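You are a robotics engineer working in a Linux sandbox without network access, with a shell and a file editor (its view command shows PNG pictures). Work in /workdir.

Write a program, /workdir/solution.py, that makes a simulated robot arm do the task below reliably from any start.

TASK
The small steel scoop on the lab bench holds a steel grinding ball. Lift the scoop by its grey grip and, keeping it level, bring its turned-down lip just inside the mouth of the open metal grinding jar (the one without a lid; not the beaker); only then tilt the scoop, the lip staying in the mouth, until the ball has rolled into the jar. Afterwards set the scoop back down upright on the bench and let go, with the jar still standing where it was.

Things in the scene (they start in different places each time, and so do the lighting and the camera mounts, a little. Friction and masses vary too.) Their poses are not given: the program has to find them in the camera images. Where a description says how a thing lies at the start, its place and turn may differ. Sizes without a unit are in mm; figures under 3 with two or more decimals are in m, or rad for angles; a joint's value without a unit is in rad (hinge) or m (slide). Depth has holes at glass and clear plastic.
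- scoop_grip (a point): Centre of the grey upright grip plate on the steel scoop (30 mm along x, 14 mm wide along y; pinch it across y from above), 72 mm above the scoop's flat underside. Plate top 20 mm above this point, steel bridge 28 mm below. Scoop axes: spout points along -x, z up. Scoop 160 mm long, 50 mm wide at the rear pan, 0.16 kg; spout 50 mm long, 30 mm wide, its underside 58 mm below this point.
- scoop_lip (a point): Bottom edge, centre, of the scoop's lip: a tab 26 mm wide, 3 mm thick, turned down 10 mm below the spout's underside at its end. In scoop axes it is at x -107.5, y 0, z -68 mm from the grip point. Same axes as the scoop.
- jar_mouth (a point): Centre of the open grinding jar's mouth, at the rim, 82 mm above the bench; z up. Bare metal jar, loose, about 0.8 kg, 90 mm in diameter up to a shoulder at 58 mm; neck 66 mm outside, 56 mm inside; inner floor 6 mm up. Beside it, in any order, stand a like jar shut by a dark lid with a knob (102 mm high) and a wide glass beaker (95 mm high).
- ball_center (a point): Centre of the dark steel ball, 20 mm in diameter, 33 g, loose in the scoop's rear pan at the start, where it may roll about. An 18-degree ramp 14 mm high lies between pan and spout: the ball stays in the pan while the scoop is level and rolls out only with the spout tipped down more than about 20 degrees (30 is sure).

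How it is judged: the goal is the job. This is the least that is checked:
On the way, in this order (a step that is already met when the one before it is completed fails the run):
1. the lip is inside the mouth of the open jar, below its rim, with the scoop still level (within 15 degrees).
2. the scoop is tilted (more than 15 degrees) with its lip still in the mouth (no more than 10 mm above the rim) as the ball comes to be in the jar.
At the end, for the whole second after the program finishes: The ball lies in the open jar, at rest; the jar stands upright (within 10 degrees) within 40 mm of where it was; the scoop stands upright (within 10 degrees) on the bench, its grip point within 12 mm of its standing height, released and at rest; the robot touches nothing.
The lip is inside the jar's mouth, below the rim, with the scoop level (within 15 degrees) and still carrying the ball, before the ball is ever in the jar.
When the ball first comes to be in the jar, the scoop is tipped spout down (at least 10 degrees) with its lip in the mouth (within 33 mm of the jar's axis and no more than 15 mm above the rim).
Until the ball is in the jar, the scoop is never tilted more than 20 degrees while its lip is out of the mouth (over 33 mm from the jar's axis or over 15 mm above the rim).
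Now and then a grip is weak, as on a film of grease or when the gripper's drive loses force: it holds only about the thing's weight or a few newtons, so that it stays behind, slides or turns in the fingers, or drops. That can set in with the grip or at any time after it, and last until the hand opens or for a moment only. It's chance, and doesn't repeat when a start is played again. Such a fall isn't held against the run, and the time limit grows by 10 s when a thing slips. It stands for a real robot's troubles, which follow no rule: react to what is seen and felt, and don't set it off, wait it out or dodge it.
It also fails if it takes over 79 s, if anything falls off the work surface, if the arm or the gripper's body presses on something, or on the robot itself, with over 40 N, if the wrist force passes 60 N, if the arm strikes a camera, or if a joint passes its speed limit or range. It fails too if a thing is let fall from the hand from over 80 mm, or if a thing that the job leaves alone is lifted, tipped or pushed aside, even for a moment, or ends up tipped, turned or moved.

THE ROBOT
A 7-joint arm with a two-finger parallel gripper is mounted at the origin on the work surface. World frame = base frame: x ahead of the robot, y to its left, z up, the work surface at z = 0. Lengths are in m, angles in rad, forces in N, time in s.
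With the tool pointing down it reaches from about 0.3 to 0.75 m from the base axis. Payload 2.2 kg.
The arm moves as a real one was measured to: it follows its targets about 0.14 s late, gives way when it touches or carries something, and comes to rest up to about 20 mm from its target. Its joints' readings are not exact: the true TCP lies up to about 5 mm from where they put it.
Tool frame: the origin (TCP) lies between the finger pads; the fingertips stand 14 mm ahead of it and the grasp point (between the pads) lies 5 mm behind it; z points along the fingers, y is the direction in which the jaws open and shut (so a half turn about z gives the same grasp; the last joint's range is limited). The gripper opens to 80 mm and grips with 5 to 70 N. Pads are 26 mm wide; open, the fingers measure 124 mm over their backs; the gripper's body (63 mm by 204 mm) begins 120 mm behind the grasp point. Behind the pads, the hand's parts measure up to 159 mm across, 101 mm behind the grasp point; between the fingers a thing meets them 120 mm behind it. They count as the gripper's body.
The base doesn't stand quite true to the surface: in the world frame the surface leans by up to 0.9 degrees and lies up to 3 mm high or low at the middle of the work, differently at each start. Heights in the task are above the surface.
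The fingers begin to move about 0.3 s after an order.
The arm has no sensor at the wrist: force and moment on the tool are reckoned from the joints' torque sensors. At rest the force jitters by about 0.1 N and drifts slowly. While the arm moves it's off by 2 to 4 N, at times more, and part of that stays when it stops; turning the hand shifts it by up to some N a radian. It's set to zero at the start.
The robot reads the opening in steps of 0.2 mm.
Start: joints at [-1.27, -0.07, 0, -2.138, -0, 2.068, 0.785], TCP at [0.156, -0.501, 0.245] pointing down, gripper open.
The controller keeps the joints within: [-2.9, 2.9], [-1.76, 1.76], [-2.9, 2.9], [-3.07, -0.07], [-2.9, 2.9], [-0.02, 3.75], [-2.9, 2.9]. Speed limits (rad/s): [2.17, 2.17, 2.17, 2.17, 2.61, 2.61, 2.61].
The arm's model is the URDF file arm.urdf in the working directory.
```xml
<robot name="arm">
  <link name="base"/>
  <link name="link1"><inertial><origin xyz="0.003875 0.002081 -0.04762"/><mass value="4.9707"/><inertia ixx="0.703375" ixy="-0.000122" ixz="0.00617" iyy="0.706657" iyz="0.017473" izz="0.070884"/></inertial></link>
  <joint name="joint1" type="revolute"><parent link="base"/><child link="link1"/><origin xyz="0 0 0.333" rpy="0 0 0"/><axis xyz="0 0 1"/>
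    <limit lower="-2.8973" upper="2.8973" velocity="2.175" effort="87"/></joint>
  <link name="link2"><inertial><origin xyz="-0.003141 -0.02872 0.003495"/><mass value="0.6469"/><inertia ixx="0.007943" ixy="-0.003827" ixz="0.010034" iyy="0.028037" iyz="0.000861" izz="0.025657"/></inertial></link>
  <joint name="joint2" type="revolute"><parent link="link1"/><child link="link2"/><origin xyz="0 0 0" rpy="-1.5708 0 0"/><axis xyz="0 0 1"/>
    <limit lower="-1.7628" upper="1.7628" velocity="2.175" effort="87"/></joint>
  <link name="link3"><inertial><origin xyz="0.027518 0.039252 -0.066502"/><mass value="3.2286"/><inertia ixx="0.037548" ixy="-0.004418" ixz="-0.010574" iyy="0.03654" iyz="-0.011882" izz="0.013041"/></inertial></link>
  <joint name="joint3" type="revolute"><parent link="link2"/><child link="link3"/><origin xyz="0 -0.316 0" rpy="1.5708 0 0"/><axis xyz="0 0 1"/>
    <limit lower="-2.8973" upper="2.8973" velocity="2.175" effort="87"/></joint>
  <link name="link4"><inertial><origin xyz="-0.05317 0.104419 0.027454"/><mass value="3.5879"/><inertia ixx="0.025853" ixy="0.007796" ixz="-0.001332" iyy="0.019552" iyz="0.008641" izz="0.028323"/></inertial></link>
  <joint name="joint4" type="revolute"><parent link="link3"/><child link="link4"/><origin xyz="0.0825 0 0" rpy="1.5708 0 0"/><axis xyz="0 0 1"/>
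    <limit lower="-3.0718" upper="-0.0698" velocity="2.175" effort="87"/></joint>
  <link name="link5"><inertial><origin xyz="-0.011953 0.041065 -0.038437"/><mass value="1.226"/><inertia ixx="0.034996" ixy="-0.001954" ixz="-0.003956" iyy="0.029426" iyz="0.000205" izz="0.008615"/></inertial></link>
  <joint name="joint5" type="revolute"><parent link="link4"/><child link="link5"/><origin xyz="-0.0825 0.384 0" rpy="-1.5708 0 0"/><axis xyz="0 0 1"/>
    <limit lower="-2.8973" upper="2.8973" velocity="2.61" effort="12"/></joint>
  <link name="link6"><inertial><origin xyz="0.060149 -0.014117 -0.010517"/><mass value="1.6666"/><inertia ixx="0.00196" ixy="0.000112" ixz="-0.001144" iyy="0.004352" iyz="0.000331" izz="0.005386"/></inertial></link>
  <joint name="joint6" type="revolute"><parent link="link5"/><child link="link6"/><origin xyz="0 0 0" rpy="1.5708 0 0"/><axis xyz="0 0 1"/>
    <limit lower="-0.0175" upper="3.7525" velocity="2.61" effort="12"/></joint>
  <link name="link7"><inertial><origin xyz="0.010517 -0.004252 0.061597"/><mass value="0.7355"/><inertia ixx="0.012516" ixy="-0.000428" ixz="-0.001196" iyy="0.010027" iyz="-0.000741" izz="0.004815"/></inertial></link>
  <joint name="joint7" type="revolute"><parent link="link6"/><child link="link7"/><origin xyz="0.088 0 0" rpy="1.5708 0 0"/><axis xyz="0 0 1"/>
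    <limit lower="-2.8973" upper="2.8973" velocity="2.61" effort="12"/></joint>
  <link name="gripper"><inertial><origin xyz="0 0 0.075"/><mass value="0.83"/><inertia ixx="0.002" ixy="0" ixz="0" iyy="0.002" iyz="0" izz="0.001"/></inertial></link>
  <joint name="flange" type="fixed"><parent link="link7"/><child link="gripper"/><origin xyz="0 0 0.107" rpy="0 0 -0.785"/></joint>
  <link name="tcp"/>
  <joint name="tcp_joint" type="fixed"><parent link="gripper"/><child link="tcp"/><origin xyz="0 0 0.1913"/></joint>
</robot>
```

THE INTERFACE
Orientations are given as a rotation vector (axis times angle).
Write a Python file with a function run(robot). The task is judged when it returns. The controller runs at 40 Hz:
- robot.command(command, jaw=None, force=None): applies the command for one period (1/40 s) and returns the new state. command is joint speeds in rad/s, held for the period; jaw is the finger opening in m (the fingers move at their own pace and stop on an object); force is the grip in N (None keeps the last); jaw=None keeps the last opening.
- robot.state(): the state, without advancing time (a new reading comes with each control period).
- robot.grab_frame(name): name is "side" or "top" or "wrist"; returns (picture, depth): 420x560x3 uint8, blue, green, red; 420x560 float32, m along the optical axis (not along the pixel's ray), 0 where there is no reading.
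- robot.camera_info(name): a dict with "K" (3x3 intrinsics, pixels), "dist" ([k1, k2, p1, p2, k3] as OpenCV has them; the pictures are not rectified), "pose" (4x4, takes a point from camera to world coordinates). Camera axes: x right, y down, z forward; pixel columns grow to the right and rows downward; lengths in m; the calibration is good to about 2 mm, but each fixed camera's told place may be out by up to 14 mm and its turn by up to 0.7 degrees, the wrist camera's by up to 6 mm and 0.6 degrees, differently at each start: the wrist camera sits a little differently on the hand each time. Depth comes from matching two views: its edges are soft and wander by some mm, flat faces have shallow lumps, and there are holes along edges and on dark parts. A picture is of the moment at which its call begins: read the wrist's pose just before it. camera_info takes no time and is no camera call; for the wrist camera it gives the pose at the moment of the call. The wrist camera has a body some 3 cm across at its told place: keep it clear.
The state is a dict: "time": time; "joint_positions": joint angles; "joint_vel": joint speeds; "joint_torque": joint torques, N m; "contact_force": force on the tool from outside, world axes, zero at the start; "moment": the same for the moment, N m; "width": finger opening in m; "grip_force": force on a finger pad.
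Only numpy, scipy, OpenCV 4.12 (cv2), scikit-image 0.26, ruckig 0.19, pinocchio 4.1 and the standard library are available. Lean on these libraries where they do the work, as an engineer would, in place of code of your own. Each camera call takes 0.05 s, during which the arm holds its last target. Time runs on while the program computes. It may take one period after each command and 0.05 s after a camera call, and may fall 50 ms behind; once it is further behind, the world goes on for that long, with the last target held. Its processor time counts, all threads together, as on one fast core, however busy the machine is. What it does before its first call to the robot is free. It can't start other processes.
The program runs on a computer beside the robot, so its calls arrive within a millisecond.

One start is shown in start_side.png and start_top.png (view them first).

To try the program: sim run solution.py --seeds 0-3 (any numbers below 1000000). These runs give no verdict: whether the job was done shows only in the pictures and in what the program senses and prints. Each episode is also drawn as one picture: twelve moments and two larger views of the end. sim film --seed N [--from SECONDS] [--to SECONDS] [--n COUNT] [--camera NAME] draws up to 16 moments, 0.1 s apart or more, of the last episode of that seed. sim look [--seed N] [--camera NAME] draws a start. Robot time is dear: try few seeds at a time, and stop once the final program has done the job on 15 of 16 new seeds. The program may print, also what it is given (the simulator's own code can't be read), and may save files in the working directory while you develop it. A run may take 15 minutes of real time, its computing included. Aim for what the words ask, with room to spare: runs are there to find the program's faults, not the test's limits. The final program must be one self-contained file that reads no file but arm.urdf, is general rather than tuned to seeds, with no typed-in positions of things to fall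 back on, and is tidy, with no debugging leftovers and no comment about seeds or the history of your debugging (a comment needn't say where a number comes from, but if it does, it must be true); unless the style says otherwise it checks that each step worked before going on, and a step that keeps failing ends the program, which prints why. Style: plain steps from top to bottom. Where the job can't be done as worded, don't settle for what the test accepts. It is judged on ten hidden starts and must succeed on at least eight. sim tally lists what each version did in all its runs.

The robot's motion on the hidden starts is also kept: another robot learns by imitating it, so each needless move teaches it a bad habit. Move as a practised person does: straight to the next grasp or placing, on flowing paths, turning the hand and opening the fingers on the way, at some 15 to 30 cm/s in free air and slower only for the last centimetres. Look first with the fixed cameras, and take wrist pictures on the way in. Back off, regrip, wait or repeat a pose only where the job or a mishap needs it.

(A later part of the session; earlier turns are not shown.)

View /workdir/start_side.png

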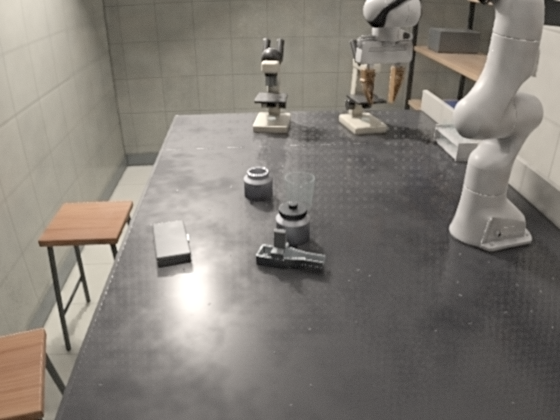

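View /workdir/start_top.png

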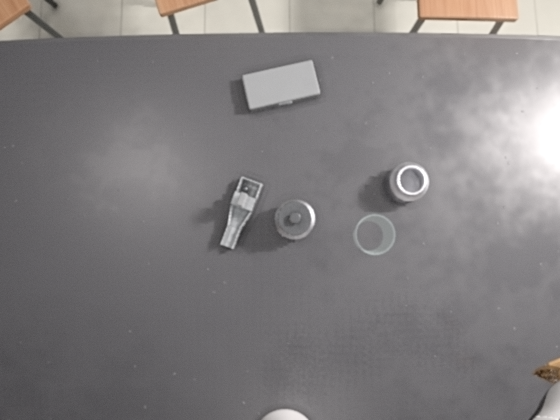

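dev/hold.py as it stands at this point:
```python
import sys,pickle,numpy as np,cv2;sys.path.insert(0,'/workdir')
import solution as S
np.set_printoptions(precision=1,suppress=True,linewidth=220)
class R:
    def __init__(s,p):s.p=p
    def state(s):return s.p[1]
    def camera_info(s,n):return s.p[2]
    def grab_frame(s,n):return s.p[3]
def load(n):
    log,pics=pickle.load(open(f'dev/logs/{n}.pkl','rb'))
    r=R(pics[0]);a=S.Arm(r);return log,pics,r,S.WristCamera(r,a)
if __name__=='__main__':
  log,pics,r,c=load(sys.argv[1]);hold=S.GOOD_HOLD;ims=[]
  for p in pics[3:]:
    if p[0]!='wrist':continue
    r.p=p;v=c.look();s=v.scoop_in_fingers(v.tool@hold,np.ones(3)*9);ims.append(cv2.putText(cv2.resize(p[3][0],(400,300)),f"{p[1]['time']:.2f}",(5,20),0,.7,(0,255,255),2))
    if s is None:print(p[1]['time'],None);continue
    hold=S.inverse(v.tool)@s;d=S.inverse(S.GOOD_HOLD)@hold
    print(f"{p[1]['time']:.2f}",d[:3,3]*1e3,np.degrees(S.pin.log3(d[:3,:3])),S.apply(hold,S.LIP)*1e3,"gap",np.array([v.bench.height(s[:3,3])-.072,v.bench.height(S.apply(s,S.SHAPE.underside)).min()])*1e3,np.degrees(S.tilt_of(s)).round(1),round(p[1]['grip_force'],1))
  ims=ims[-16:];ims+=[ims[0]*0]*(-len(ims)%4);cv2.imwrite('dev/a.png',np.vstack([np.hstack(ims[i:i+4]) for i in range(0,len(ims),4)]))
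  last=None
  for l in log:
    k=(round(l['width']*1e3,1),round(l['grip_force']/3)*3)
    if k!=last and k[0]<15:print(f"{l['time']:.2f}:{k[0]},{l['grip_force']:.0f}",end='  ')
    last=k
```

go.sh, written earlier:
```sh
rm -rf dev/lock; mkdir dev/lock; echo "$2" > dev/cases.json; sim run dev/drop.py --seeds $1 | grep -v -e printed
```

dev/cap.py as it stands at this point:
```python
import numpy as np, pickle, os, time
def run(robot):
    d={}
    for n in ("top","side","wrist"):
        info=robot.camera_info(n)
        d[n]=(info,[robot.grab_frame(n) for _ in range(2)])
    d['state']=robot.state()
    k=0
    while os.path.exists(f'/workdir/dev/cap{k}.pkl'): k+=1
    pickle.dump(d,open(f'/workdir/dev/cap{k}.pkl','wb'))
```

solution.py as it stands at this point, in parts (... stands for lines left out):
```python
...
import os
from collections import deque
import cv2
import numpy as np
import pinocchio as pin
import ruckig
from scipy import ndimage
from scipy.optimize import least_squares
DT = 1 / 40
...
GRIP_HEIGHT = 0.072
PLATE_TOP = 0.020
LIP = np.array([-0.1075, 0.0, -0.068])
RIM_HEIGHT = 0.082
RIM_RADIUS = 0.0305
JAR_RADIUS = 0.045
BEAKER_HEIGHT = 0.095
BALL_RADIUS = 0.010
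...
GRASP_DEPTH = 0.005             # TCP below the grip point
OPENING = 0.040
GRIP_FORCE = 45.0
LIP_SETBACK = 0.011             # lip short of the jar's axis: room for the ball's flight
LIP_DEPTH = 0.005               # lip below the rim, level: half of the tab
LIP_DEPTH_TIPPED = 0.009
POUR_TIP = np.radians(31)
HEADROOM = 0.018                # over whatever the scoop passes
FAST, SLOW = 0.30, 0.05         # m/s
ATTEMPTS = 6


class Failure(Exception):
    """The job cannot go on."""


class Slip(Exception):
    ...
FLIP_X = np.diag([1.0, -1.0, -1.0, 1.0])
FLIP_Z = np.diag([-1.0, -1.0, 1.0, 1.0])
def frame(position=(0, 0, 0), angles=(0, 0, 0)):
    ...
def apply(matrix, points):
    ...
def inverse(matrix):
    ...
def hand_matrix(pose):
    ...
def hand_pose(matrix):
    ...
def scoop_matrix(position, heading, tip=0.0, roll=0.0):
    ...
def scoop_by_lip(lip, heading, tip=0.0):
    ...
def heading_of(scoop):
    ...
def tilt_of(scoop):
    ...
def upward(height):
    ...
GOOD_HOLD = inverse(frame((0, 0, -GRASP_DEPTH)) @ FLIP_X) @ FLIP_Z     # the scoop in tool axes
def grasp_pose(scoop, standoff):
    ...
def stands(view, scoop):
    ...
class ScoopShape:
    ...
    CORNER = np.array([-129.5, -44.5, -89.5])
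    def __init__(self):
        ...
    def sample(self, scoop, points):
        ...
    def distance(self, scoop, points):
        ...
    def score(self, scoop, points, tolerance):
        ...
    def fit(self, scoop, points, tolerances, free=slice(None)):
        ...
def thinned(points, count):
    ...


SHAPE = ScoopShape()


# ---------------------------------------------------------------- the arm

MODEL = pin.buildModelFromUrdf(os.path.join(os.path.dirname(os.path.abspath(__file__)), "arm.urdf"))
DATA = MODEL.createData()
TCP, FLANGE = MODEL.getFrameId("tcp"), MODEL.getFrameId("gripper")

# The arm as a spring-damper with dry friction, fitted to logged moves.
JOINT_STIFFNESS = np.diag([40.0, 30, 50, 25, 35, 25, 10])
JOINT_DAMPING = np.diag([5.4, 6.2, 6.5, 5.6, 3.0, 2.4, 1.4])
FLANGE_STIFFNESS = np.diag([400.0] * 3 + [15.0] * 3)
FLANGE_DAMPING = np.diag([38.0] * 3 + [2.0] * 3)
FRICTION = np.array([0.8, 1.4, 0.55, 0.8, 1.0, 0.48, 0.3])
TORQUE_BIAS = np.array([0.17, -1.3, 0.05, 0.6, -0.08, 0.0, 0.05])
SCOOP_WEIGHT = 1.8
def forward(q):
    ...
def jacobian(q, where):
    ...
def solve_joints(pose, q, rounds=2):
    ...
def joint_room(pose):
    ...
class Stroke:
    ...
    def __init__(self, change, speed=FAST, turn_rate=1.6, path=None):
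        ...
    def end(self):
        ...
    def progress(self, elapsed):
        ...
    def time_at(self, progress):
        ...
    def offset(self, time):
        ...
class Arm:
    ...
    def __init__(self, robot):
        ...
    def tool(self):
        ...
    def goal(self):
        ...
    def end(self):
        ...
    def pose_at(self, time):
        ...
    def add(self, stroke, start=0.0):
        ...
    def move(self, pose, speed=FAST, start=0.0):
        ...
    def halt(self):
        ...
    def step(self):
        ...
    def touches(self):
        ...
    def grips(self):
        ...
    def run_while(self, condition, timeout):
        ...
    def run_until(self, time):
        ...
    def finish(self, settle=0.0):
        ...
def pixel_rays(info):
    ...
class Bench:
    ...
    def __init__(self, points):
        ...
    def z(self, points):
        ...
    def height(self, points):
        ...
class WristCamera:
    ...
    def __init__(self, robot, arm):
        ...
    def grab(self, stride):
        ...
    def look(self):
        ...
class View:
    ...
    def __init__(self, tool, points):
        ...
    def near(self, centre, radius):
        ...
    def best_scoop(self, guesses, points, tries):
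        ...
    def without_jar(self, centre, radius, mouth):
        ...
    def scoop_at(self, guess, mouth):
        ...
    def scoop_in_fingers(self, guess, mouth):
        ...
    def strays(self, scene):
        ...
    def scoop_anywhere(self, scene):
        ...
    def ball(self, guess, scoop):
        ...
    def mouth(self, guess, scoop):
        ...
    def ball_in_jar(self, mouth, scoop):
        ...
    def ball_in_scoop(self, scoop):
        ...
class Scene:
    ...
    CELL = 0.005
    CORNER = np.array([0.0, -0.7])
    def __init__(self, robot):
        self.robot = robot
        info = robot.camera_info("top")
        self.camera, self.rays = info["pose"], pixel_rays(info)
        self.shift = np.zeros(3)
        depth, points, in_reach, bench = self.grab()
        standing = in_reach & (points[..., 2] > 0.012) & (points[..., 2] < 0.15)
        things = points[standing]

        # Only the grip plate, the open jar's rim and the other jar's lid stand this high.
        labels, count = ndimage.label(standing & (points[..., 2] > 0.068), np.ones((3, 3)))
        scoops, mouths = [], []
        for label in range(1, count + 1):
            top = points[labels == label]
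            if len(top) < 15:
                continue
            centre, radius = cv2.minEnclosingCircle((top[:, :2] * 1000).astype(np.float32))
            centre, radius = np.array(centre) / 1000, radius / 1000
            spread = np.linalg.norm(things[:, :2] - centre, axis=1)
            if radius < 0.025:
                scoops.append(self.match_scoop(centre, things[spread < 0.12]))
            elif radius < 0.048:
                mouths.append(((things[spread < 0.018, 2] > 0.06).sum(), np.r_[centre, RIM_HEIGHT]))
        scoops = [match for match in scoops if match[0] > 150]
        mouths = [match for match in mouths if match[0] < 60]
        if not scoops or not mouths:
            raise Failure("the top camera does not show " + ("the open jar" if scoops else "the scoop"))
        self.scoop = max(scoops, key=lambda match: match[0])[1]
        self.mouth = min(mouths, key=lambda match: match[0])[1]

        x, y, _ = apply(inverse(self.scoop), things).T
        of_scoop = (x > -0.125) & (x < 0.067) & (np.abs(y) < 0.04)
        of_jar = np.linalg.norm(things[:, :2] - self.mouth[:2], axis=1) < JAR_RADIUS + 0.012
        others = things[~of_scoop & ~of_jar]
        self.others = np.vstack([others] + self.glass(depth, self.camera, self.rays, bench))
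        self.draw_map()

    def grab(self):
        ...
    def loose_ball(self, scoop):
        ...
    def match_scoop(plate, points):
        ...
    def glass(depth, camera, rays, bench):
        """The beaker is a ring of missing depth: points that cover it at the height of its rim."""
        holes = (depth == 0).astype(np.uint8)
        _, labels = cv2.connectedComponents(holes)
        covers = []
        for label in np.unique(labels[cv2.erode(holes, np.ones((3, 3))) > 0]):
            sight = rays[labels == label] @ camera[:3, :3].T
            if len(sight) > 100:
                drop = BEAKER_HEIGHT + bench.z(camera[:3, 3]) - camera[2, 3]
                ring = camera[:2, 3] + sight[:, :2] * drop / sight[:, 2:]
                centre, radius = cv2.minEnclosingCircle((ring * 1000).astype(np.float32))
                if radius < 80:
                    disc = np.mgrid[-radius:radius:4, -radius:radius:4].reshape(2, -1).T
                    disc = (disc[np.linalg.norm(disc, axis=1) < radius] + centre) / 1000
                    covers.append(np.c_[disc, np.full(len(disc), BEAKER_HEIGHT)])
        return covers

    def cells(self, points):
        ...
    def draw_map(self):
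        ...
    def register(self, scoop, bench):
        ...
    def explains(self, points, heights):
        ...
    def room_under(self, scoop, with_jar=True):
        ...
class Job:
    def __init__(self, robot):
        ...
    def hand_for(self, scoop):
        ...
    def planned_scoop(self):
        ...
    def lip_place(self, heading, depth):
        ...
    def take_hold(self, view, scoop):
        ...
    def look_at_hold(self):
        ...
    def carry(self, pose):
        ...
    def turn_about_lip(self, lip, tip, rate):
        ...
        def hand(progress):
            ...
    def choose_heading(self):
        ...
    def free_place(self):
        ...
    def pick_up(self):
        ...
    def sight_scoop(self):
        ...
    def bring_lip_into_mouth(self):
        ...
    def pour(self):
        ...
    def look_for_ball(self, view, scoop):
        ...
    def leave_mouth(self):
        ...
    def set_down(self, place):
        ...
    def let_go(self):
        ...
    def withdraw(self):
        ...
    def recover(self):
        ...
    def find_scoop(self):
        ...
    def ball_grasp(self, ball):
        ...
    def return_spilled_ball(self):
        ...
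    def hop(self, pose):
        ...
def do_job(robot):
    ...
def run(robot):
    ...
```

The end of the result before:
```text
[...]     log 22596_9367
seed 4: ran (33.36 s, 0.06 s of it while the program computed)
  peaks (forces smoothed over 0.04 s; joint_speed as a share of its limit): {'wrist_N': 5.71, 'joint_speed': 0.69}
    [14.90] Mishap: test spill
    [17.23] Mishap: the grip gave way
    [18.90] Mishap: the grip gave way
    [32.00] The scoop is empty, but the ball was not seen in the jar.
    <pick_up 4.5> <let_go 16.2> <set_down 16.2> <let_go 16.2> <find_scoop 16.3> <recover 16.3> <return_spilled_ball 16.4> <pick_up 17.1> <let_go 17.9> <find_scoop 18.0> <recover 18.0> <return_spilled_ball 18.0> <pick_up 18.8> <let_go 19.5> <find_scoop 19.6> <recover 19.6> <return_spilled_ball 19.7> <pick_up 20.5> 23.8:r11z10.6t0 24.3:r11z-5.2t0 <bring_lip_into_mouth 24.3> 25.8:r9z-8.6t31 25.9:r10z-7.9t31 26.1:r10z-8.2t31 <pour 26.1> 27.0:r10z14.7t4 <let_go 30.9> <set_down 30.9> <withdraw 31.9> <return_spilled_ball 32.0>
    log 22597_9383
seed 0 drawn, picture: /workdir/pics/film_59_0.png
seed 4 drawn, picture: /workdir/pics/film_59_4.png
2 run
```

```bash
cd /workdir; sed -i 's/^ATTEMPTS = 6/ATTEMPTS = 8/' solution.py; mkdir -p dev/maps; cat > dev/plan.py <<'E'
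import sys,os;sys.path.insert(0,'/workdir')
import solution as S,numpy as np,cv2
def run(r):
    j=S.Job(r);sc=j.scene;j.hold=S.GOOD_HOLD;g=S.grasp_pose(j.scoop,0);j.arm.base=g;h=j.choose_heading()
    P=S.scoop_by_lip(j.lip_place(h,.005),h)
    print(g[:2].round(2),np.degrees([g[3],j.hand_for(P)[3]]).round(),sc.mouth[:2].round(2),round(S.joint_room(g),2),sc.room_under(j.scoop),'glass',int((sc.others[:,2]==.095).sum()))
    im=cv2.cvtColor((sc.heights*2200).clip(0,255).astype(np.uint8),cv2.COLOR_GRAY2BGR)
    for T,c in((j.scoop,(0,255,0)),(P,(0,0,255))):im[sc.cells(S.apply(T,S.SHAPE.underside))]=c
    a,b=sc.cells(sc.mouth);cv2.circle(im,(int(b),int(a)),9,(255,200,0))
    cv2.imwrite(f'/workdir/dev/maps/{os.getpid()}.png',im[175:45:-1,225:35:-1])
E
sim run dev/plan.py --seeds 100-131 | grep -v -e peaks -e printed -e 'ran ('
python3 - <<'E'
import cv2,glob,numpy as np
i=[cv2.copyMakeBorder(cv2.imread(f),1,1,1,1,0,value=(80,80,80)) for f in glob.glob('dev/maps/*.png')][:32]
cv2.imwrite('dev/a.png',cv2.resize(np.vstack([np.hstack(i[k:k+4]) for k in range(0,len(i)//4*4,4)]),None,fx=1.8,fy=1.8,interpolation=0))
E
sed -n '/^class Job/,$p' solution.py; awk 'length>120' solution.py; wc -l solution.py
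```

View /workdir/dev/a.png

```text
    [0.63 0.11] [143. 113.] [ 0.53 -0.29] 0.96 inf glass 3663
    [0.55 0.23] [204. 181.] [ 0.57 -0.04] 0.52 inf glass 3183
    [0.57 0.26] [188. 158.] [ 0.64 -0.04] 0.83 inf glass 5248
    [0.51 0.21] [201. 141.] [ 0.42 -0.38] 0.55 inf glass 1755
    [0.54 0.3 ] [167. 160.] [ 0.51 -0.21] 1.03 inf glass 3864
    [0.57 0.34] [189. 174.] [ 0.54 -0.12] 0.83 inf glass 4669
    [0.59 0.28] [178. 178.] [0.44 0.08] 0.89 inf glass 3292
    [0.61 0.12] [181. 159.] [ 0.46 -0.15] 0.71 inf glass 6460
    [0.52 0.16] [166. 158.] [0.64 0.07] 0.85 inf glass 3653
    [0.51 0.25] [173. 151.] [ 0.48 -0.3 ] 0.9 inf glass 1851
    [0.53 0.12] [182. 175.] [ 0.46 -0.06] 0.72 inf glass 5939
    [0.55 0.27] [185. 178.] [ 0.61 -0.12] 0.91 inf glass 1825
    [0.56 0.32] [163. 163.] [ 0.47 -0.13] 0.92 inf glass 4104
    [0.63 0.22] [180. 180.] [0.62 0.04] 0.82 inf glass 5632
    [0.64 0.13] [171. 171.] [ 0.49 -0.13] 0.89 inf glass 6146
    [0.51 0.28] [198. 115.] [ 0.37 -0.22] 0.74 inf glass 5894
    [0.6  0.35] [204. 189.] [0.61 0.05] 0.65 inf glass 2762
    [0.58 0.08] [172. 142.] [ 0.42 -0.36] 0.83 inf glass 5002
    [0.65 0.23] [170. 170.] [0.52 0.06] 0.74 inf glass 2230
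    [0.55 0.3 ] [174. 174.] [0.48 0.02] 1.02 inf glass 2324
    [0.58 0.07] [193. 163.] [ 0.55 -0.23] 0.45 inf glass 2245
    [0.54 0.19] [170. 162.] [ 0.58 -0.22] 0.93 inf glass 2919
    [0.56 0.15] [159. 159.] [ 0.46 -0.13] 0.97 inf glass 1263
    [0.61 0.08] [159. 159.] [ 0.47 -0.21] 1.05 inf glass 2723
    [0.55 0.38] [213. 191.] [0.53 0.06] 0.57 inf glass 4805
    [0.65 0.17] [176. 176.] [ 0.6  -0.08] 0.8 inf glass 1512
    [0.61 0.23] [181. 166.] [ 0.54 -0.2 ] 0.88 inf glass 3301
    [0.62 0.28] [194. 171.] [ 0.53 -0.14] 0.72 inf glass 3028
    [0.56 0.34] [195. 195.] [0.42 0.07] 0.81 inf glass 6105
    [0.54 0.16] [189. 106.] [ 0.43 -0.19] 0.68 inf glass 2992
    [0.5  0.29] [179. 164.] [ 0.47 -0.16] 0.95 inf glass 3951
    [0.49 0.26] [176. 168.] [ 0.56 -0.13] 0.88 inf glass 2082
32 run
class Job:
    def __init__(self, robot):
        self.arm = Arm(robot)
        self.camera = WristCamera(robot, self.arm)
        self.scene = Scene(robot)
        self.scoop = self.scene.scoop   # where it last stood
        self.home = None                # where it stood at first
        self.hold = None                # the scoop in tool axes, while it is held
        self.slips = 0                  # since the fingers last closed
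        self.poured = False
        self.ball_seen_in_jar = False
        self.scoop_stands = True

    # Poses and moves with the scoop in hand.

    def hand_for(self, scoop):
        return hand_pose(scoop @ inverse(self.hold))

    def planned_scoop(self):
        return hand_matrix(self.arm.goal) @ self.hold

    def lip_place(self, heading, depth):
        return self.scene.mouth - [LIP_SETBACK * np.cos(heading), LIP_SETBACK * np.sin(heading), depth]

    def take_hold(self, view, scoop):
        """Note how the scoop sits in the hand. The pads leave it free to turn about y only."""
        seen = inverse(view.tool) @ scoop
        turned = GOOD_HOLD @ frame(angles=(0, pin.log3((inverse(GOOD_HOLD) @ seen)[:3, :3])[1], 0))
        self.hold = frame(apply(seen, LIP) - apply(turned, LIP)) @ turned

    def look_at_hold(self):
        """Take a picture and check that the scoop sits in the fingers as before."""
        view = self.camera.look()
        expected = view.tool @ self.hold
        scoop = view.scoop_at(expected, self.scene.mouth)
        if scoop is None or np.linalg.norm(apply(scoop, LIP) - apply(expected, LIP)) > 0.004:
            raise Slip("the scoop has moved in the fingers")
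        return view, scoop

    def carry(self, pose):
        """Plan a hop to a hand pose, no higher than needed. Returns the stroke across."""
        arm = self.arm
        start = arm.goal
        across = Stroke((pose - start) * [1, 1, 0, 1, 1, 1], turn_rate=1.0)
        times = np.linspace(0, across.duration, 30)
        room = [self.scene.room_under(hand_matrix(start + across.offset(t)) @ self.hold) for t in times]
        needed = start[2] + HEADROOM - np.array(room)
        top = max(needed.max(), start[2], pose[2])
        up, down = Stroke(upward(top - start[2])), Stroke(upward(pose[2] - top), 0.2)
        rise, fall = max(top - start[2], 1e-4), max(top - pose[2], 1e-4)
        early, late = needed > start[2], needed > pose[2]
        lead = max([up.time_at(0.012 / rise), *(up.time_at((needed[early] - start[2]) / rise) - times[early])])
        lag = max([0, across.duration - down.time_at(1 - 0.008 / fall),
                   *(times[late] - down.time_at((top - needed[late]) / fall))])
        arm.add(up)
        arm.add(across, up.start + lead)
        arm.add(down, across.start + lag)
        return across

    def turn_about_lip(self, lip, tip, rate):
        """Plan a change of tip during which the lip moves straight to the given place."""
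        scoop = self.planned_scoop()
        heading = heading_of(scoop)
        start, end = np.r_[apply(scoop, LIP), np.arcsin(scoop[2, 0])], np.r_[lip, tip]

        def hand(progress):
            now = start + (end - start) * progress
            return self.hand_for(scoop_by_lip(now[:3], heading, now[3]))

        first = hand(0)
        return self.arm.add(Stroke(hand(1) - first, 0.15, rate, path=lambda progress: hand(progress) - first))

    def choose_heading(self):
        """The heading at the jar that needs the least turning and leaves room for scoop and arm."""
        now = self.arm.goal[3]
        options = [(self.hand_for(scoop_by_lip(self.lip_place(heading, LIP_DEPTH), heading)), heading)
                   for heading in now + np.radians(np.arange(-180, 180, 7.5))]
        for level, heading in sorted(options, key=lambda option: abs(option[0][3] - now)):
            tipped = self.hand_for(scoop_by_lip(self.lip_place(heading, LIP_DEPTH_TIPPED), heading, POUR_TIP))
            if (self.scene.room_under(hand_matrix(level) @ self.hold, with_jar=False) > HEADROOM
                    and min(joint_room(level + upward(0.05)), joint_room(tipped)) > 0.15):
                return heading
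        raise Failure("there is no free way to hold the scoop at the jar")

    def free_place(self):
        """The nearest place on bare bench for the scoop in hand."""
        scoop = self.planned_scoop()
        if np.linalg.norm((scoop - self.home)[:2, 3]) < 0.02:
            return self.home
        shifts = np.mgrid[-12:13, -12:13].reshape(2, -1).T * 0.02
        for shift in sorted(shifts, key=np.linalg.norm):
            spot = scoop[:2, 3] + shift
            place = scoop_matrix(np.r_[spot, self.home[2, 3]], heading_of(scoop))
            if (0.35 < np.linalg.norm(spot) < 0.72 and self.scene.room_under(place) == np.inf
                    and joint_room(self.hand_for(place)) > 0.05):
                return place
        raise Failure("there is no free place for the scoop")

    # The steps.

    def pick_up(self):
        """Come in over the grip, aim by a wrist picture taken on the way, go down and close."""
        arm = self.arm
        arm.jaw = OPENING
        if joint_room(grasp_pose(self.scoop, 0)) < 0:
            raise Failure("the scoop's grip is out of the arm's reach")
        if self.home is None:
            reach = arm.move(grasp_pose(self.scoop, 0.085))
            arm.run_until(reach.end - 0.45)
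            self.sight_scoop()
        height = arm.goal[2] - grasp_pose(self.scoop, 0)[2]
        aim = arm.move(grasp_pose(self.scoop, min(height, 0.085)))
        descent = Stroke(grasp_pose(self.scoop, 0) - arm.goal, 0.15)
        arm.add(descent, aim.end - descent.time_at(0.4))
        arm.run_until(arm.end - 0.3)

        arm.jaw = 0.0
        arm.run_while(lambda state: state["grip_force"] < 0.9 * GRIP_FORCE, 1.2)
        arm.finish()
        self.hold, self.slips, self.scoop_stands = inverse(arm.tool) @ self.scoop, 0, False
        view = self.camera.look()
        scoop = view.scoop_at(self.scoop, self.scene.mouth)
        if scoop is None or not arm.grips():
            raise Slip("the fingers have no firm hold on the grip")
        self.take_hold(view, scoop)
        arm.watch = arm.grips

    def sight_scoop(self):
        """Find the standing scoop with the wrist camera and line the top camera's map up with it."""
        view = self.camera.look()
        guess = frame((0, 0, view.bench.z(self.scoop[:3, 3]))) @ self.scoop
        plate = view.near(guess[:3, 3], 0.04)
        plate = plate[np.abs(view.bench.height(plate) - GRIP_HEIGHT - PLATE_TOP) < 0.004]
        if len(plate) > 20:
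            guess[:2, 3] = plate[:, :2].mean(axis=0)
        scoop = view.scoop_at(guess, self.scene.mouth)
        if scoop is None:
            self.arm.finish()
            view = self.camera.look()
            scoop = view.scoop_anywhere(self.scene)
        if scoop is None or not stands(view, scoop):
            raise Failure("the wrist camera does not find the scoop standing on the bench")
        self.scoop = self.home = scoop_matrix(scoop[:3, 3], heading_of(scoop))
        self.scene.register(self.scoop, view.bench)

    def bring_lip_into_mouth(self):
        """Carry the level scoop to the jar and lower the lip, steering by pictures of lip and rim."""
        arm, scene = self.arm, self.scene
        heading = self.choose_heading()
        across = self.carry(self.hand_for(scoop_by_lip(self.lip_place(heading, -HEADROOM - 0.004), heading)))
        arm.run_until(min(across.start, arm.clock + 0.35))
        self.look_at_hold()
        if across.duration > 1.3:
            arm.run_until(across.start + 0.5)
            self.look_at_hold()
        arm.run_until(max(across.end - 0.3, arm.end - 0.4))
        for _ in range(8):
            view, scoop = self.look_at_hold()
            self.take_hold(view, scoop)
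            mouth = view.mouth(scene.mouth, scoop)
            if mouth is None:
                arm.finish()
                continue
            scene.mouth = mouth
            lip = self.lip_place(heading, LIP_DEPTH)
            miss = apply(scoop, LIP) - lip
            if np.linalg.norm(miss[:2]) < 0.004 and abs(miss[2]) < 0.002 and tilt_of(scoop) < np.radians(5):
                return
            change = self.hand_for(scoop_by_lip(lip, heading)) - arm.goal
            aim = arm.add(Stroke(change * [1, 1, 0, 1, 1, 1]))
            arm.add(Stroke(upward(change[2]), SLOW), aim.end - 0.4)
            arm.run_until(arm.clock + 0.4 if miss[2] > 0.025 else arm.end + 0.1)
        raise Failure("the lip could not be brought into the jar's mouth")

    def pour(self):
        """Tip the scoop about its lip until the ball has left it."""
        arm = self.arm
        lip = self.lip_place(heading_of(self.planned_scoop()), LIP_DEPTH_TIPPED)
        for tip in (POUR_TIP, POUR_TIP + np.radians(8)):
            arm.run_until(self.turn_about_lip(lip, tip, 0.5).end)
            empty = 0
            for _ in range(6):
                view, scoop = self.look_at_hold()
                empty = 0 if view.ball_in_scoop(scoop) else empty + 1
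                if self.look_for_ball(view, scoop) or empty == 3:
                    self.poured = True
                    return
                arm.run_until(arm.clock + 0.1)
        raise Failure("the ball does not roll out of the scoop")

    def look_for_ball(self, view, scoop):
        mouth = view.mouth(self.scene.mouth, scoop)
        if mouth is not None and view.ball_in_jar(mouth, scoop):
            self.poured = self.ball_seen_in_jar = True
        return self.ball_seen_in_jar

    def leave_mouth(self):
        """If the lip is at the jar, level the scoop while lifting it out."""
        scoop = self.planned_scoop()
        lip, mouth = apply(scoop, LIP), self.scene.mouth
        if np.linalg.norm(lip[:2] - mouth[:2]) < JAR_RADIUS and lip[2] < mouth[2] + HEADROOM:
            stroke = self.turn_about_lip(np.r_[lip[:2], mouth[2] + HEADROOM], 0.0, 0.7)
            self.arm.run_until(stroke.end - 0.3)
            self.look_for_ball(*self.look_at_hold())

    def set_down(self, place):
        """Lower the scoop until the camera shows it on the bench, and let go."""
        arm = self.arm
        rest = self.hand_for(place)
        self.carry(rest + upward(np.clip(arm.goal[2] - rest[2], 0, 0.008)))
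        arm.run_until(arm.end - 0.3)
        for _ in range(4):
            view, scoop = self.look_at_hold()
            gap = view.bench.height(scoop[:3, 3]) - GRIP_HEIGHT
            if gap < 0.0015:
                break
            arm.add(Stroke(upward(view.tool[2, 3] - gap - 0.0005 - arm.goal[2]), SLOW))
            arm.finish()
        else:
            raise Failure("the scoop does not come down on the bench")
        self.scoop = scoop
        self.let_go()

    def let_go(self):
        arm = self.arm
        arm.watch, arm.jaw, self.hold = None, OPENING, None
        arm.run_while(lambda state: state["width"] < 0.024, 1.5)
        if arm.state["width"] < 0.024:
            raise Failure("the fingers do not open")

    def withdraw(self):
        """Lift the open hand clear and check that the scoop was left standing."""
        arm = self.arm
        arm.move(arm.goal + upward(max(0, self.scoop[2, 3] + 0.065 - arm.goal[2])))
        arm.finish()
        view = self.camera.look()
        scoop = view.scoop_at(self.scoop, self.scene.mouth)
        if scoop is None or not stands(view, scoop):
            raise Slip("the scoop was not left standing")
        self.scoop_stands = True

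    # After a slip.

    def recover(self):
        """Stop and look. Go on if the hold is still good; otherwise get the scoop standing on the bench."""
        arm = self.arm
        arm.watch = None
        arm.halt()
        self.slips += 1
        scoop = None
        if self.hold is not None:
            arm.run_until(arm.clock + 0.1)
            view = self.camera.look()
            if arm.touches():
                scoop = view.scoop_in_fingers(view.tool @ self.hold, self.scene.mouth)

        if scoop is not None:
            self.take_hold(view, scoop)
            self.look_for_ball(view, scoop)
            moved = inverse(GOOD_HOLD) @ self.hold
            well_seated = np.linalg.norm(moved[:3, 3]) < 0.008 and tilt_of(moved) < np.radians(6)
            if self.slips == 1 and well_seated and arm.grips():
                arm.watch = arm.grips
                self.leave_mouth()
                return
            if view.bench.height(apply(scoop, SHAPE.underside)).min() > 0.003 or tilt_of(scoop) > np.radians(8):
                arm.watch = arm.touches
                self.leave_mouth()
                self.set_down(self.free_place())

        self.let_go()
        self.find_scoop()
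        if not self.scoop_stands:
            self.pick_up()
            self.leave_mouth()
            self.set_down(self.free_place())
            self.find_scoop()

    def find_scoop(self):
        """Find the released scoop: between the open fingers, or else from higher up."""
        arm = self.arm
        arm.finish()
        view = self.camera.look()
        scoop = view.scoop_in_fingers(view.tool @ GOOD_HOLD, self.scene.mouth)
        if scoop is None or not stands(view, scoop):
            rise = arm.move(arm.goal + upward(max(0, 0.2 - arm.goal[2])))
            arm.move(arm.goal * [1, 1, 1, 1, 0, 0], start=rise.end - 0.4)
            for _ in range(4):
                arm.finish(0.1)
                view = self.camera.look()
                scoop = view.scoop_anywhere(self.scene)
                if scoop is not None:
                    break
                pose, strays = arm.goal + upward(0.04), view.strays(self.scene)
                if len(strays) > 50:
                    pose[:2] = np.median(strays[:, :2], axis=0) - 0.07 * view.tool[:2, 0]
                pose[:2] *= min(1, 0.68 / np.linalg.norm(pose[:2]))
                arm.move(pose)
            else:
                raise Failure("the fallen scoop cannot be found")
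        if tilt_of(scoop) > np.radians(50):
            raise Failure("the scoop has fallen over, and its grip cannot be taken from above")
        self.look_for_ball(view, scoop)
        self.scoop, self.scoop_stands = scoop, stands(view, scoop)

    def ball_grasp(self, ball):
        """A hand pose at a loose ball that the arm can reach, with room for the fingers."""
        now = self.arm.goal[3]
        for tip in (0, 0.4):
            poses = [hand_pose(hand_matrix(np.r_[ball + [0, 0, 0.007], heading, tip, 0]))
                     for heading in now + np.radians(range(0, 360, 15))]
            for pose in sorted(poses, key=lambda pose: abs(pose[3] - now)):
                fingers = apply(hand_matrix(pose), [[0, 0.018, 0], [0, -0.018, 0]])
                if (joint_room(pose) > 0.05 and not self.scene.explains(fingers, 0.01).any()
                        and np.linalg.norm(fingers[:, :2] - self.scene.mouth[:2], axis=1).min() > JAR_RADIUS + 0.02
                        and SHAPE.distance(self.scoop, fingers).min() > 0.018):
                    return pose
        raise Failure("the spilled ball lies where the hand cannot take it")

    def return_spilled_ball(self):
        """If the ball lies on the bench, put it back in the standing scoop. Tells whether it did."""
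        arm = self.arm
        ball = self.scene.loose_ball(self.scoop)
        if ball is None:
            return False
        for _ in range(3):
            arm.jaw = OPENING
            arm.run_until(self.hop(self.ball_grasp(ball) + upward(0.11)).end)
            ball = self.camera.look().ball(ball, self.scoop)
            if ball is None:
                break
            aim = arm.move(self.ball_grasp(ball) + upward(0.11))
            arm.move(arm.goal - upward(0.11), 0.15, aim.end - 0.4)
            arm.run_until(arm.end - 0.2)
            arm.jaw = 0.0
            arm.run_while(lambda state: state["grip_force"] < 0.9 * GRIP_FORCE, 1.2)
            if arm.state["width"] < 0.012:
                continue
            over_ramp = hand_pose(self.scoop @ frame((-0.04, 0, -0.027)) @ inverse(GOOD_HOLD)) + upward(GRASP_DEPTH)
            self.hop(over_ramp)
            arm.finish()
            if arm.state["width"] < 0.012:
                break
            arm.jaw = 0.03
            arm.run_while(lambda state: state["width"] < 0.027, 1.5)
            arm.run_until(arm.move(arm.goal + upward(0.09)).end - 0.3)
            self.poured = False
            return True
        raise Failure("the spilled ball could not be put back in the scoop")

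    def hop(self, pose):
        """Plan a move without the scoop, above everything on the bench. Returns the last stroke."""
        arm = self.arm
        top = max(0.15, arm.goal[2])
        up = arm.move(arm.goal + upward(top - arm.goal[2]))
        across = arm.move(np.r_[pose[:2], top, pose[3:]], start=up.end - 0.3)
        return arm.move(pose, 0.2, across.end - 0.25)


def do_job(robot):
    job = Job(robot)
    slipped = False
    for _ in range(ATTEMPTS):
        try:
            if slipped:
                job.recover()
                slipped = False
                if job.hold is None and not job.ball_seen_in_jar:
                    job.return_spilled_ball()

            if not job.poured:
                if job.hold is None:
                    job.pick_up()
                job.bring_lip_into_mouth()
                job.pour()
                job.leave_mouth()
            if job.hold is not None:
                job.set_down(job.home)
            job.withdraw()

            if job.ball_seen_in_jar or not job.return_spilled_ball():
                return job.ball_seen_in_jar
        except Slip as slip:
            print("Mishap:", slip)
            slipped = True
    raise Failure("too many mishaps")


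def run(robot):
    try:
        ball_seen = do_job(robot)
    except Failure as reason:
        print("Stopped:", reason)
        return
    print("Done: the ball is in the jar." if ball_seen else "The scoop is empty, but the ball was not seen in the jar.")
1045 solution.py
```

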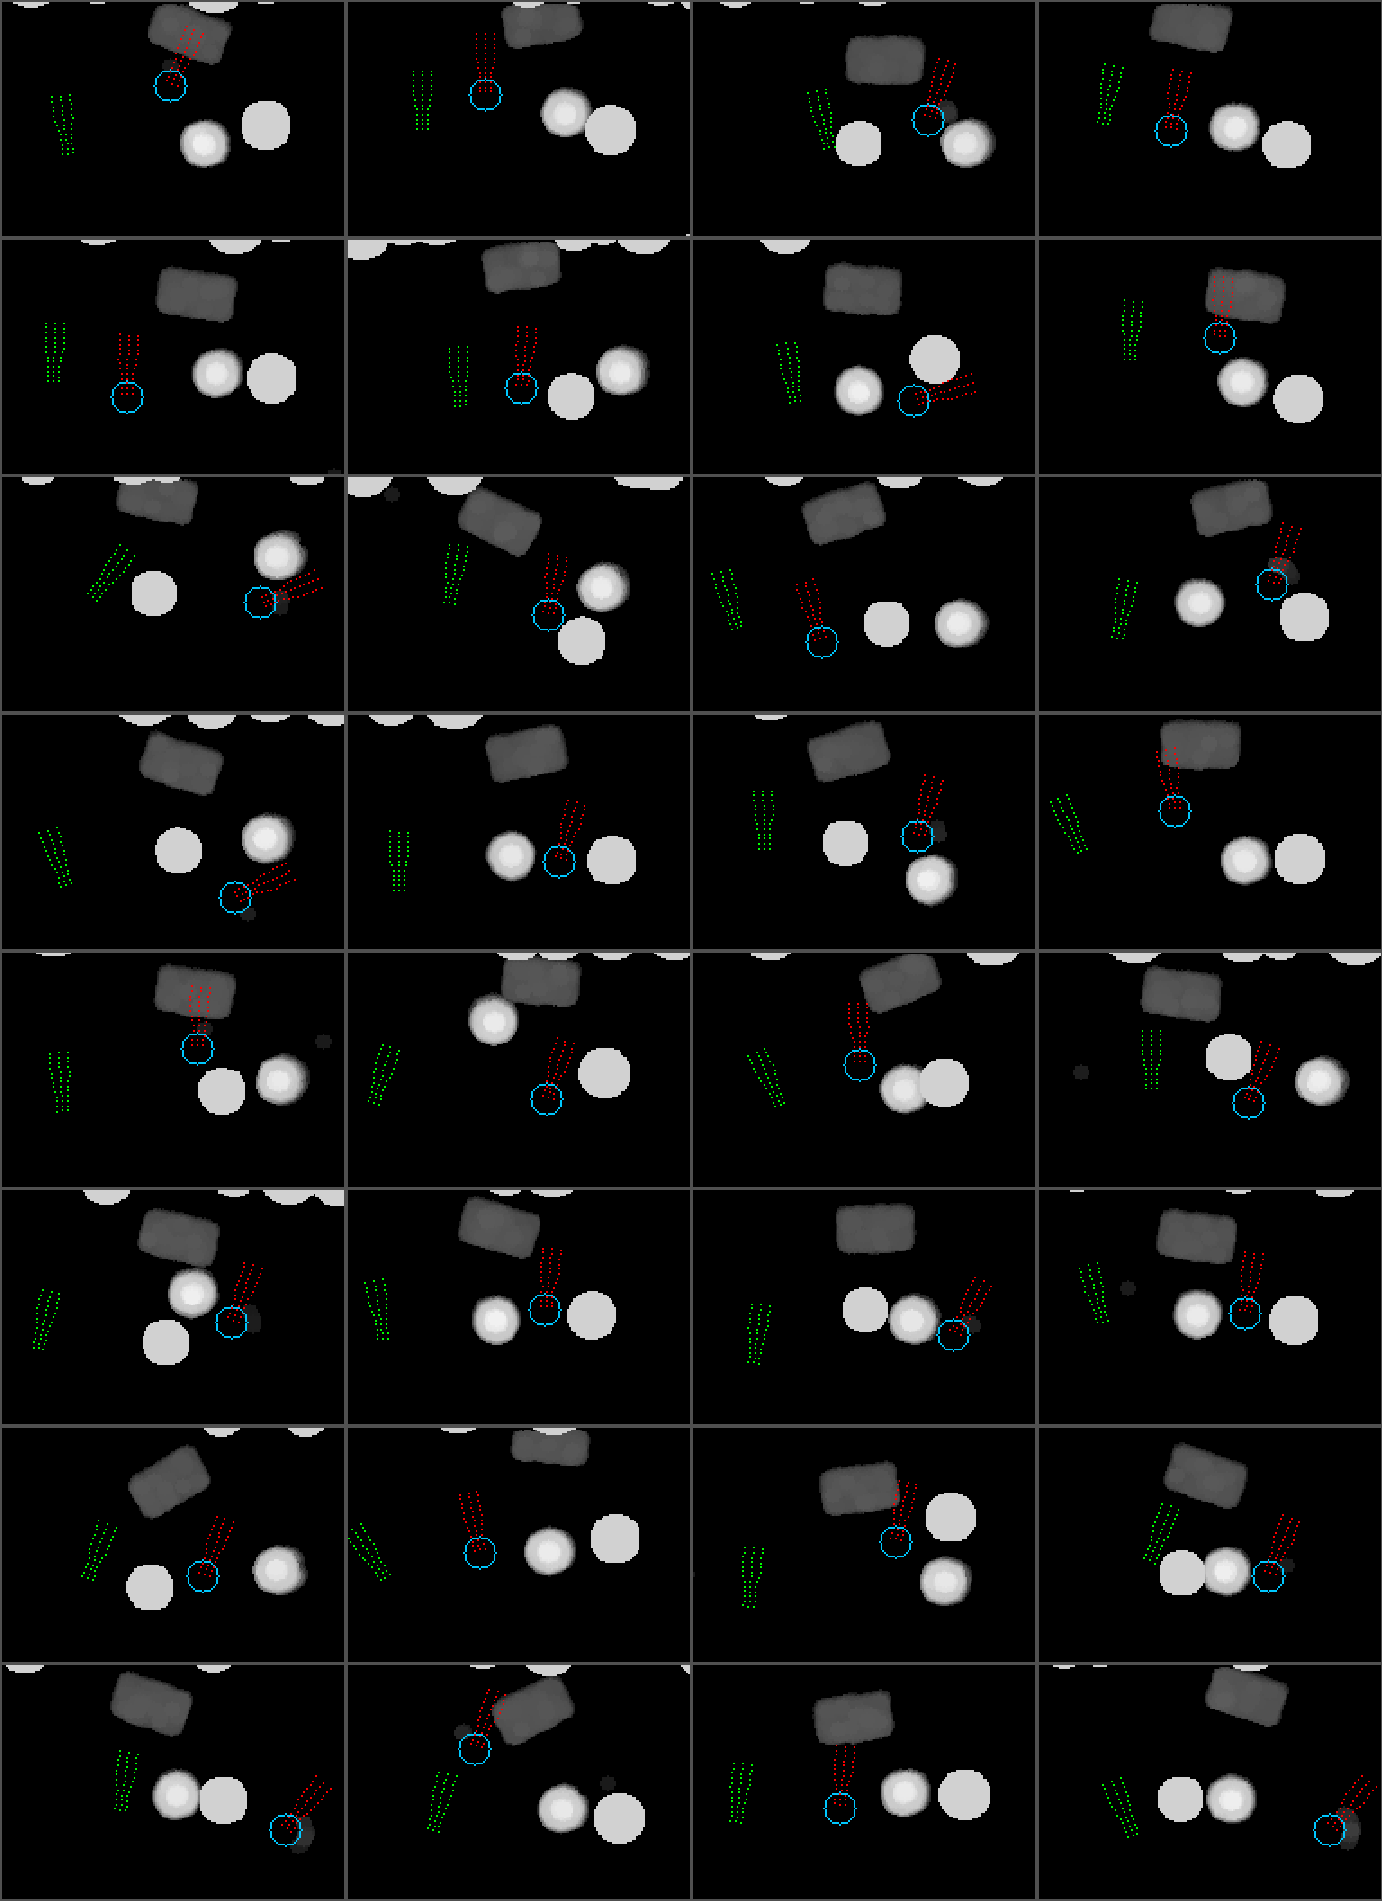

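```bash
cd /workdir; python3 - <<'E'
s=open('solution.py').read()
def rep(a,b):
    global s
    assert s.count(a)==1,a
    s=s.replace(a,b)
rep('import os\n','')
rep('os.path.join(os.path.dirname(os.path.abspath(__file__)), "arm.urdf")','"arm.urdf"')
rep('fitted to logged moves','estimated from logged moves')
rep('                if radius < 80:','                if radius < 80 and min(cv2.minAreaRect((ring * 1000).astype(np.float32))[1]) > 35:')
rep('''        standing = in_reach & (points[..., 2] > 0.012) & (points[..., 2] < 0.15)
''','''        standing = ndimage.binary_opening(in_reach & (points[..., 2] > 0.012) & (points[..., 2] < 0.15),
                                          np.ones((2, 2)))
''')
rep('''        self.poured = False
        self.ball_seen''','''        self.lip_in_mouth = False
        self.poured = False
        self.ball_seen''')
rep('''tilt_of(scoop) < np.radians(5):
                return
''','''tilt_of(scoop) < np.radians(5):
                self.lip_in_mouth = True
                return
''')
rep('''        scoop = self.planned_scoop()
        lip, mouth = apply''','''        self.lip_in_mouth = False
        scoop = self.planned_scoop()
        lip, mouth = apply''')
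rep('''        arm.watch, arm.jaw, self.hold = None, OPENING, None
''','''        arm.watch, arm.jaw = None, OPENING
        self.hold, self.lip_in_mouth = None, False
''')
rep('''                arm.watch = arm.grips
                self.leave_mouth()
                return
''','''                arm.watch = arm.grips
                return
''')
rep('''                job.bring_lip_into_mouth()
                job.pour()
                job.leave_mouth()
            if job.hold is not None:
''','''                if not job.lip_in_mouth:
                    job.bring_lip_into_mouth()
                job.pour()
            if job.hold is not None:
                job.leave_mouth()
''')
rep('''            raise Slip("the scoop was not left standing")
        self.scoop_stands = True
''','''            raise Slip("the scoop was not left standing")
''')
rep('''        self.scoop_stands = True
''','')
rep('self.hold, self.slips, self.scoop_stands = inverse(arm.tool) @ self.scoop, 0, False','self.hold, self.slips = inverse(arm.tool) @ self.scoop, 0')
rep('''        self.find_scoop()
        if not self.scoop_stands:
''','''        if not self.find_scoop():
''')
rep('''        self.scoop, self.scoop_stands = scoop, stands(view, scoop)
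''','''        self.scoop = scoop
        return stands(view, scoop)
''')
rep('"""Find the released scoop: between the open fingers, or else from higher up."""','"""Find the released scoop, between the open fingers or else from higher up. Tells whether it stands."""')
rep('''        if joint_room(grasp_pose(self.scoop, 0)) < 0:''','''        if joint_room(grasp_pose(self.scoop, 0)) < 0:''')
rep('''    print("Done: the ball is in the jar." if ball_seen else "The scoop is empty, but the ball was not seen in the jar.")''','''    if ball_seen:
        print("Done: the ball is in the jar and the scoop stands on the bench.")
    else:
        print("Stopped: the scoop is empty, but the ball was seen neither in the jar nor on the bench")''')
rep('''        heading = self.choose_heading()
        across =''','''        self.leave_mouth()
        heading = self.choose_heading()
        across =''')
rep('def do_job(robot):\n','def do_job(robot):\n    """Pick up, bring the lip in, pour, set down; after a slip, take up whichever of these is left."""\n')
open('solution.py','w').write(s)
E
OMP_NUM_THREADS=1 python3 - <<'E'
import sys;sys.path.insert(0,'dev')
from hold import *
for k in range(12):
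    d=pickle.load(open(f'dev/cap{k}.pkl','rb'));r=R(('top',0,d['top'][0],d['top'][1][0]));s=S.Scene(r)
    print(int((s.others[:,2]==.095).sum()),(s.mouth[:2]*1e3).round(),np.degrees(S.heading_of(s.scoop)).round(),S.SHAPE.score(s.scoop,(lambda p:p[p[...,2]>.012])(s.grab()[1]),.004).round(),end=' | ')
E
echo; sh dev/go.sh 36-38 '[["bring",0.3,0.05,8],["bring",0.1,3,12],["pour",1.0,3,12]]' | grep -v drawn
```

```text
832 [539. -65.] 157.0 819.0 | 1906 [ 596. -258.] 168.0 802.0 | 1402 [ 613. -248.] 178.0 911.0 | 3198 [ 590. -130.] -164.0 778.0 | 390 [509. -68.] 165.0 805.0 | 371 [ 519. -376.] 158.0 776.0 | 2716 [ 524. -314.] -173.0 877.0 | 1300 [418. -86.] 158.0 802.0 | 951 [468. -53.] 180.0 827.0 | 1145 [ 556. -246.] -164.0 794.0 | 2735 [ 590. -170.] 139.0 829.0 | 1197 [ 436. -231.] 176.0 808.0 | 
seed 36: ran (15.12 s)
  peaks (forces smoothed over 0.04 s; joint_speed as a share of its limit): {'wrist_N': 3.35, 'joint_speed': 0.64}
    case ['bring', 0.3, 0.05, 8]
    inject 7.35
    [7.38] Mishap: the grip gave way
    [13.82] Done: the ball is in the jar and the scoop stands on the bench.
    <pick_up 4.4> 6.2:r9z21.1t0 6.5:r11z10.8t0 7.0:r11z-5.3t0 <bring_lip_into_mouth 7.0> <recover 7.5> 8.8:r10z-8.0t31 8.9:r11z-7.5t31 <pour 8.9> 9.8:r11z15.0t4 <let_go 12.8> <set_down 12.8> <withdraw 13.8>
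    log 28575_9709
seed 37: ran (15.65 s)
  peaks (forces smoothed over 0.04 s; joint_speed as a share of its limit): {'wrist_N': 6.13, 'joint_speed': 0.46}
    case ['pour', 1.0, 3, 12]
    inject 11.05
    [11.07] Mishap: the grip gave way
    [14.35] Done: the ball is in the jar and the scoop stands on the bench.
    <pick_up 4.7> 7.7:r7z22.1t1 8.5:r12z-6.0t0 <bring_lip_into_mouth 8.5> 10.1:r10z-8.8t31 <pour 10.1> 11.0:r10z15.0t4 <let_go 13.3> <set_down 13.3> <let_go 13.3> <find_scoop 13.4> <recover 13.4> <withdraw 14.3>
    log 28580_9706
seed 38: ran (20.62 s)
  peaks (forces smoothed over 0.04 s; joint_speed as a share of its limit): {'wrist_N': 3.05, 'joint_speed': 0.45}
    case ['bring', 0.1, 3, 12]
    inject 7.45
    [7.47] Mishap: the grip gave way
    [19.32] Done: the ball is in the jar and the scoop stands on the bench.
    <pick_up 4.7> 7.3:r11z-5.2t0 <bring_lip_into_mouth 7.3> 7.9:r11z4.0t1 <let_go 10.1> <set_down 10.1> <let_go 10.1> <find_scoop 10.2> <recover 10.2> <return_spilled_ball 10.2> <pick_up 11.0> 12.5:r11z9.9t0 13.0:r11z-4.4t0 <bring_lip_into_mouth 13.0> 14.6:r9z-8.4t31 <pour 14.6> 15.5:r11z14.5t4 <let_go 18.3> <set_down 18.3> <withdraw 19.3>
    log 28579_9735
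3 run
```

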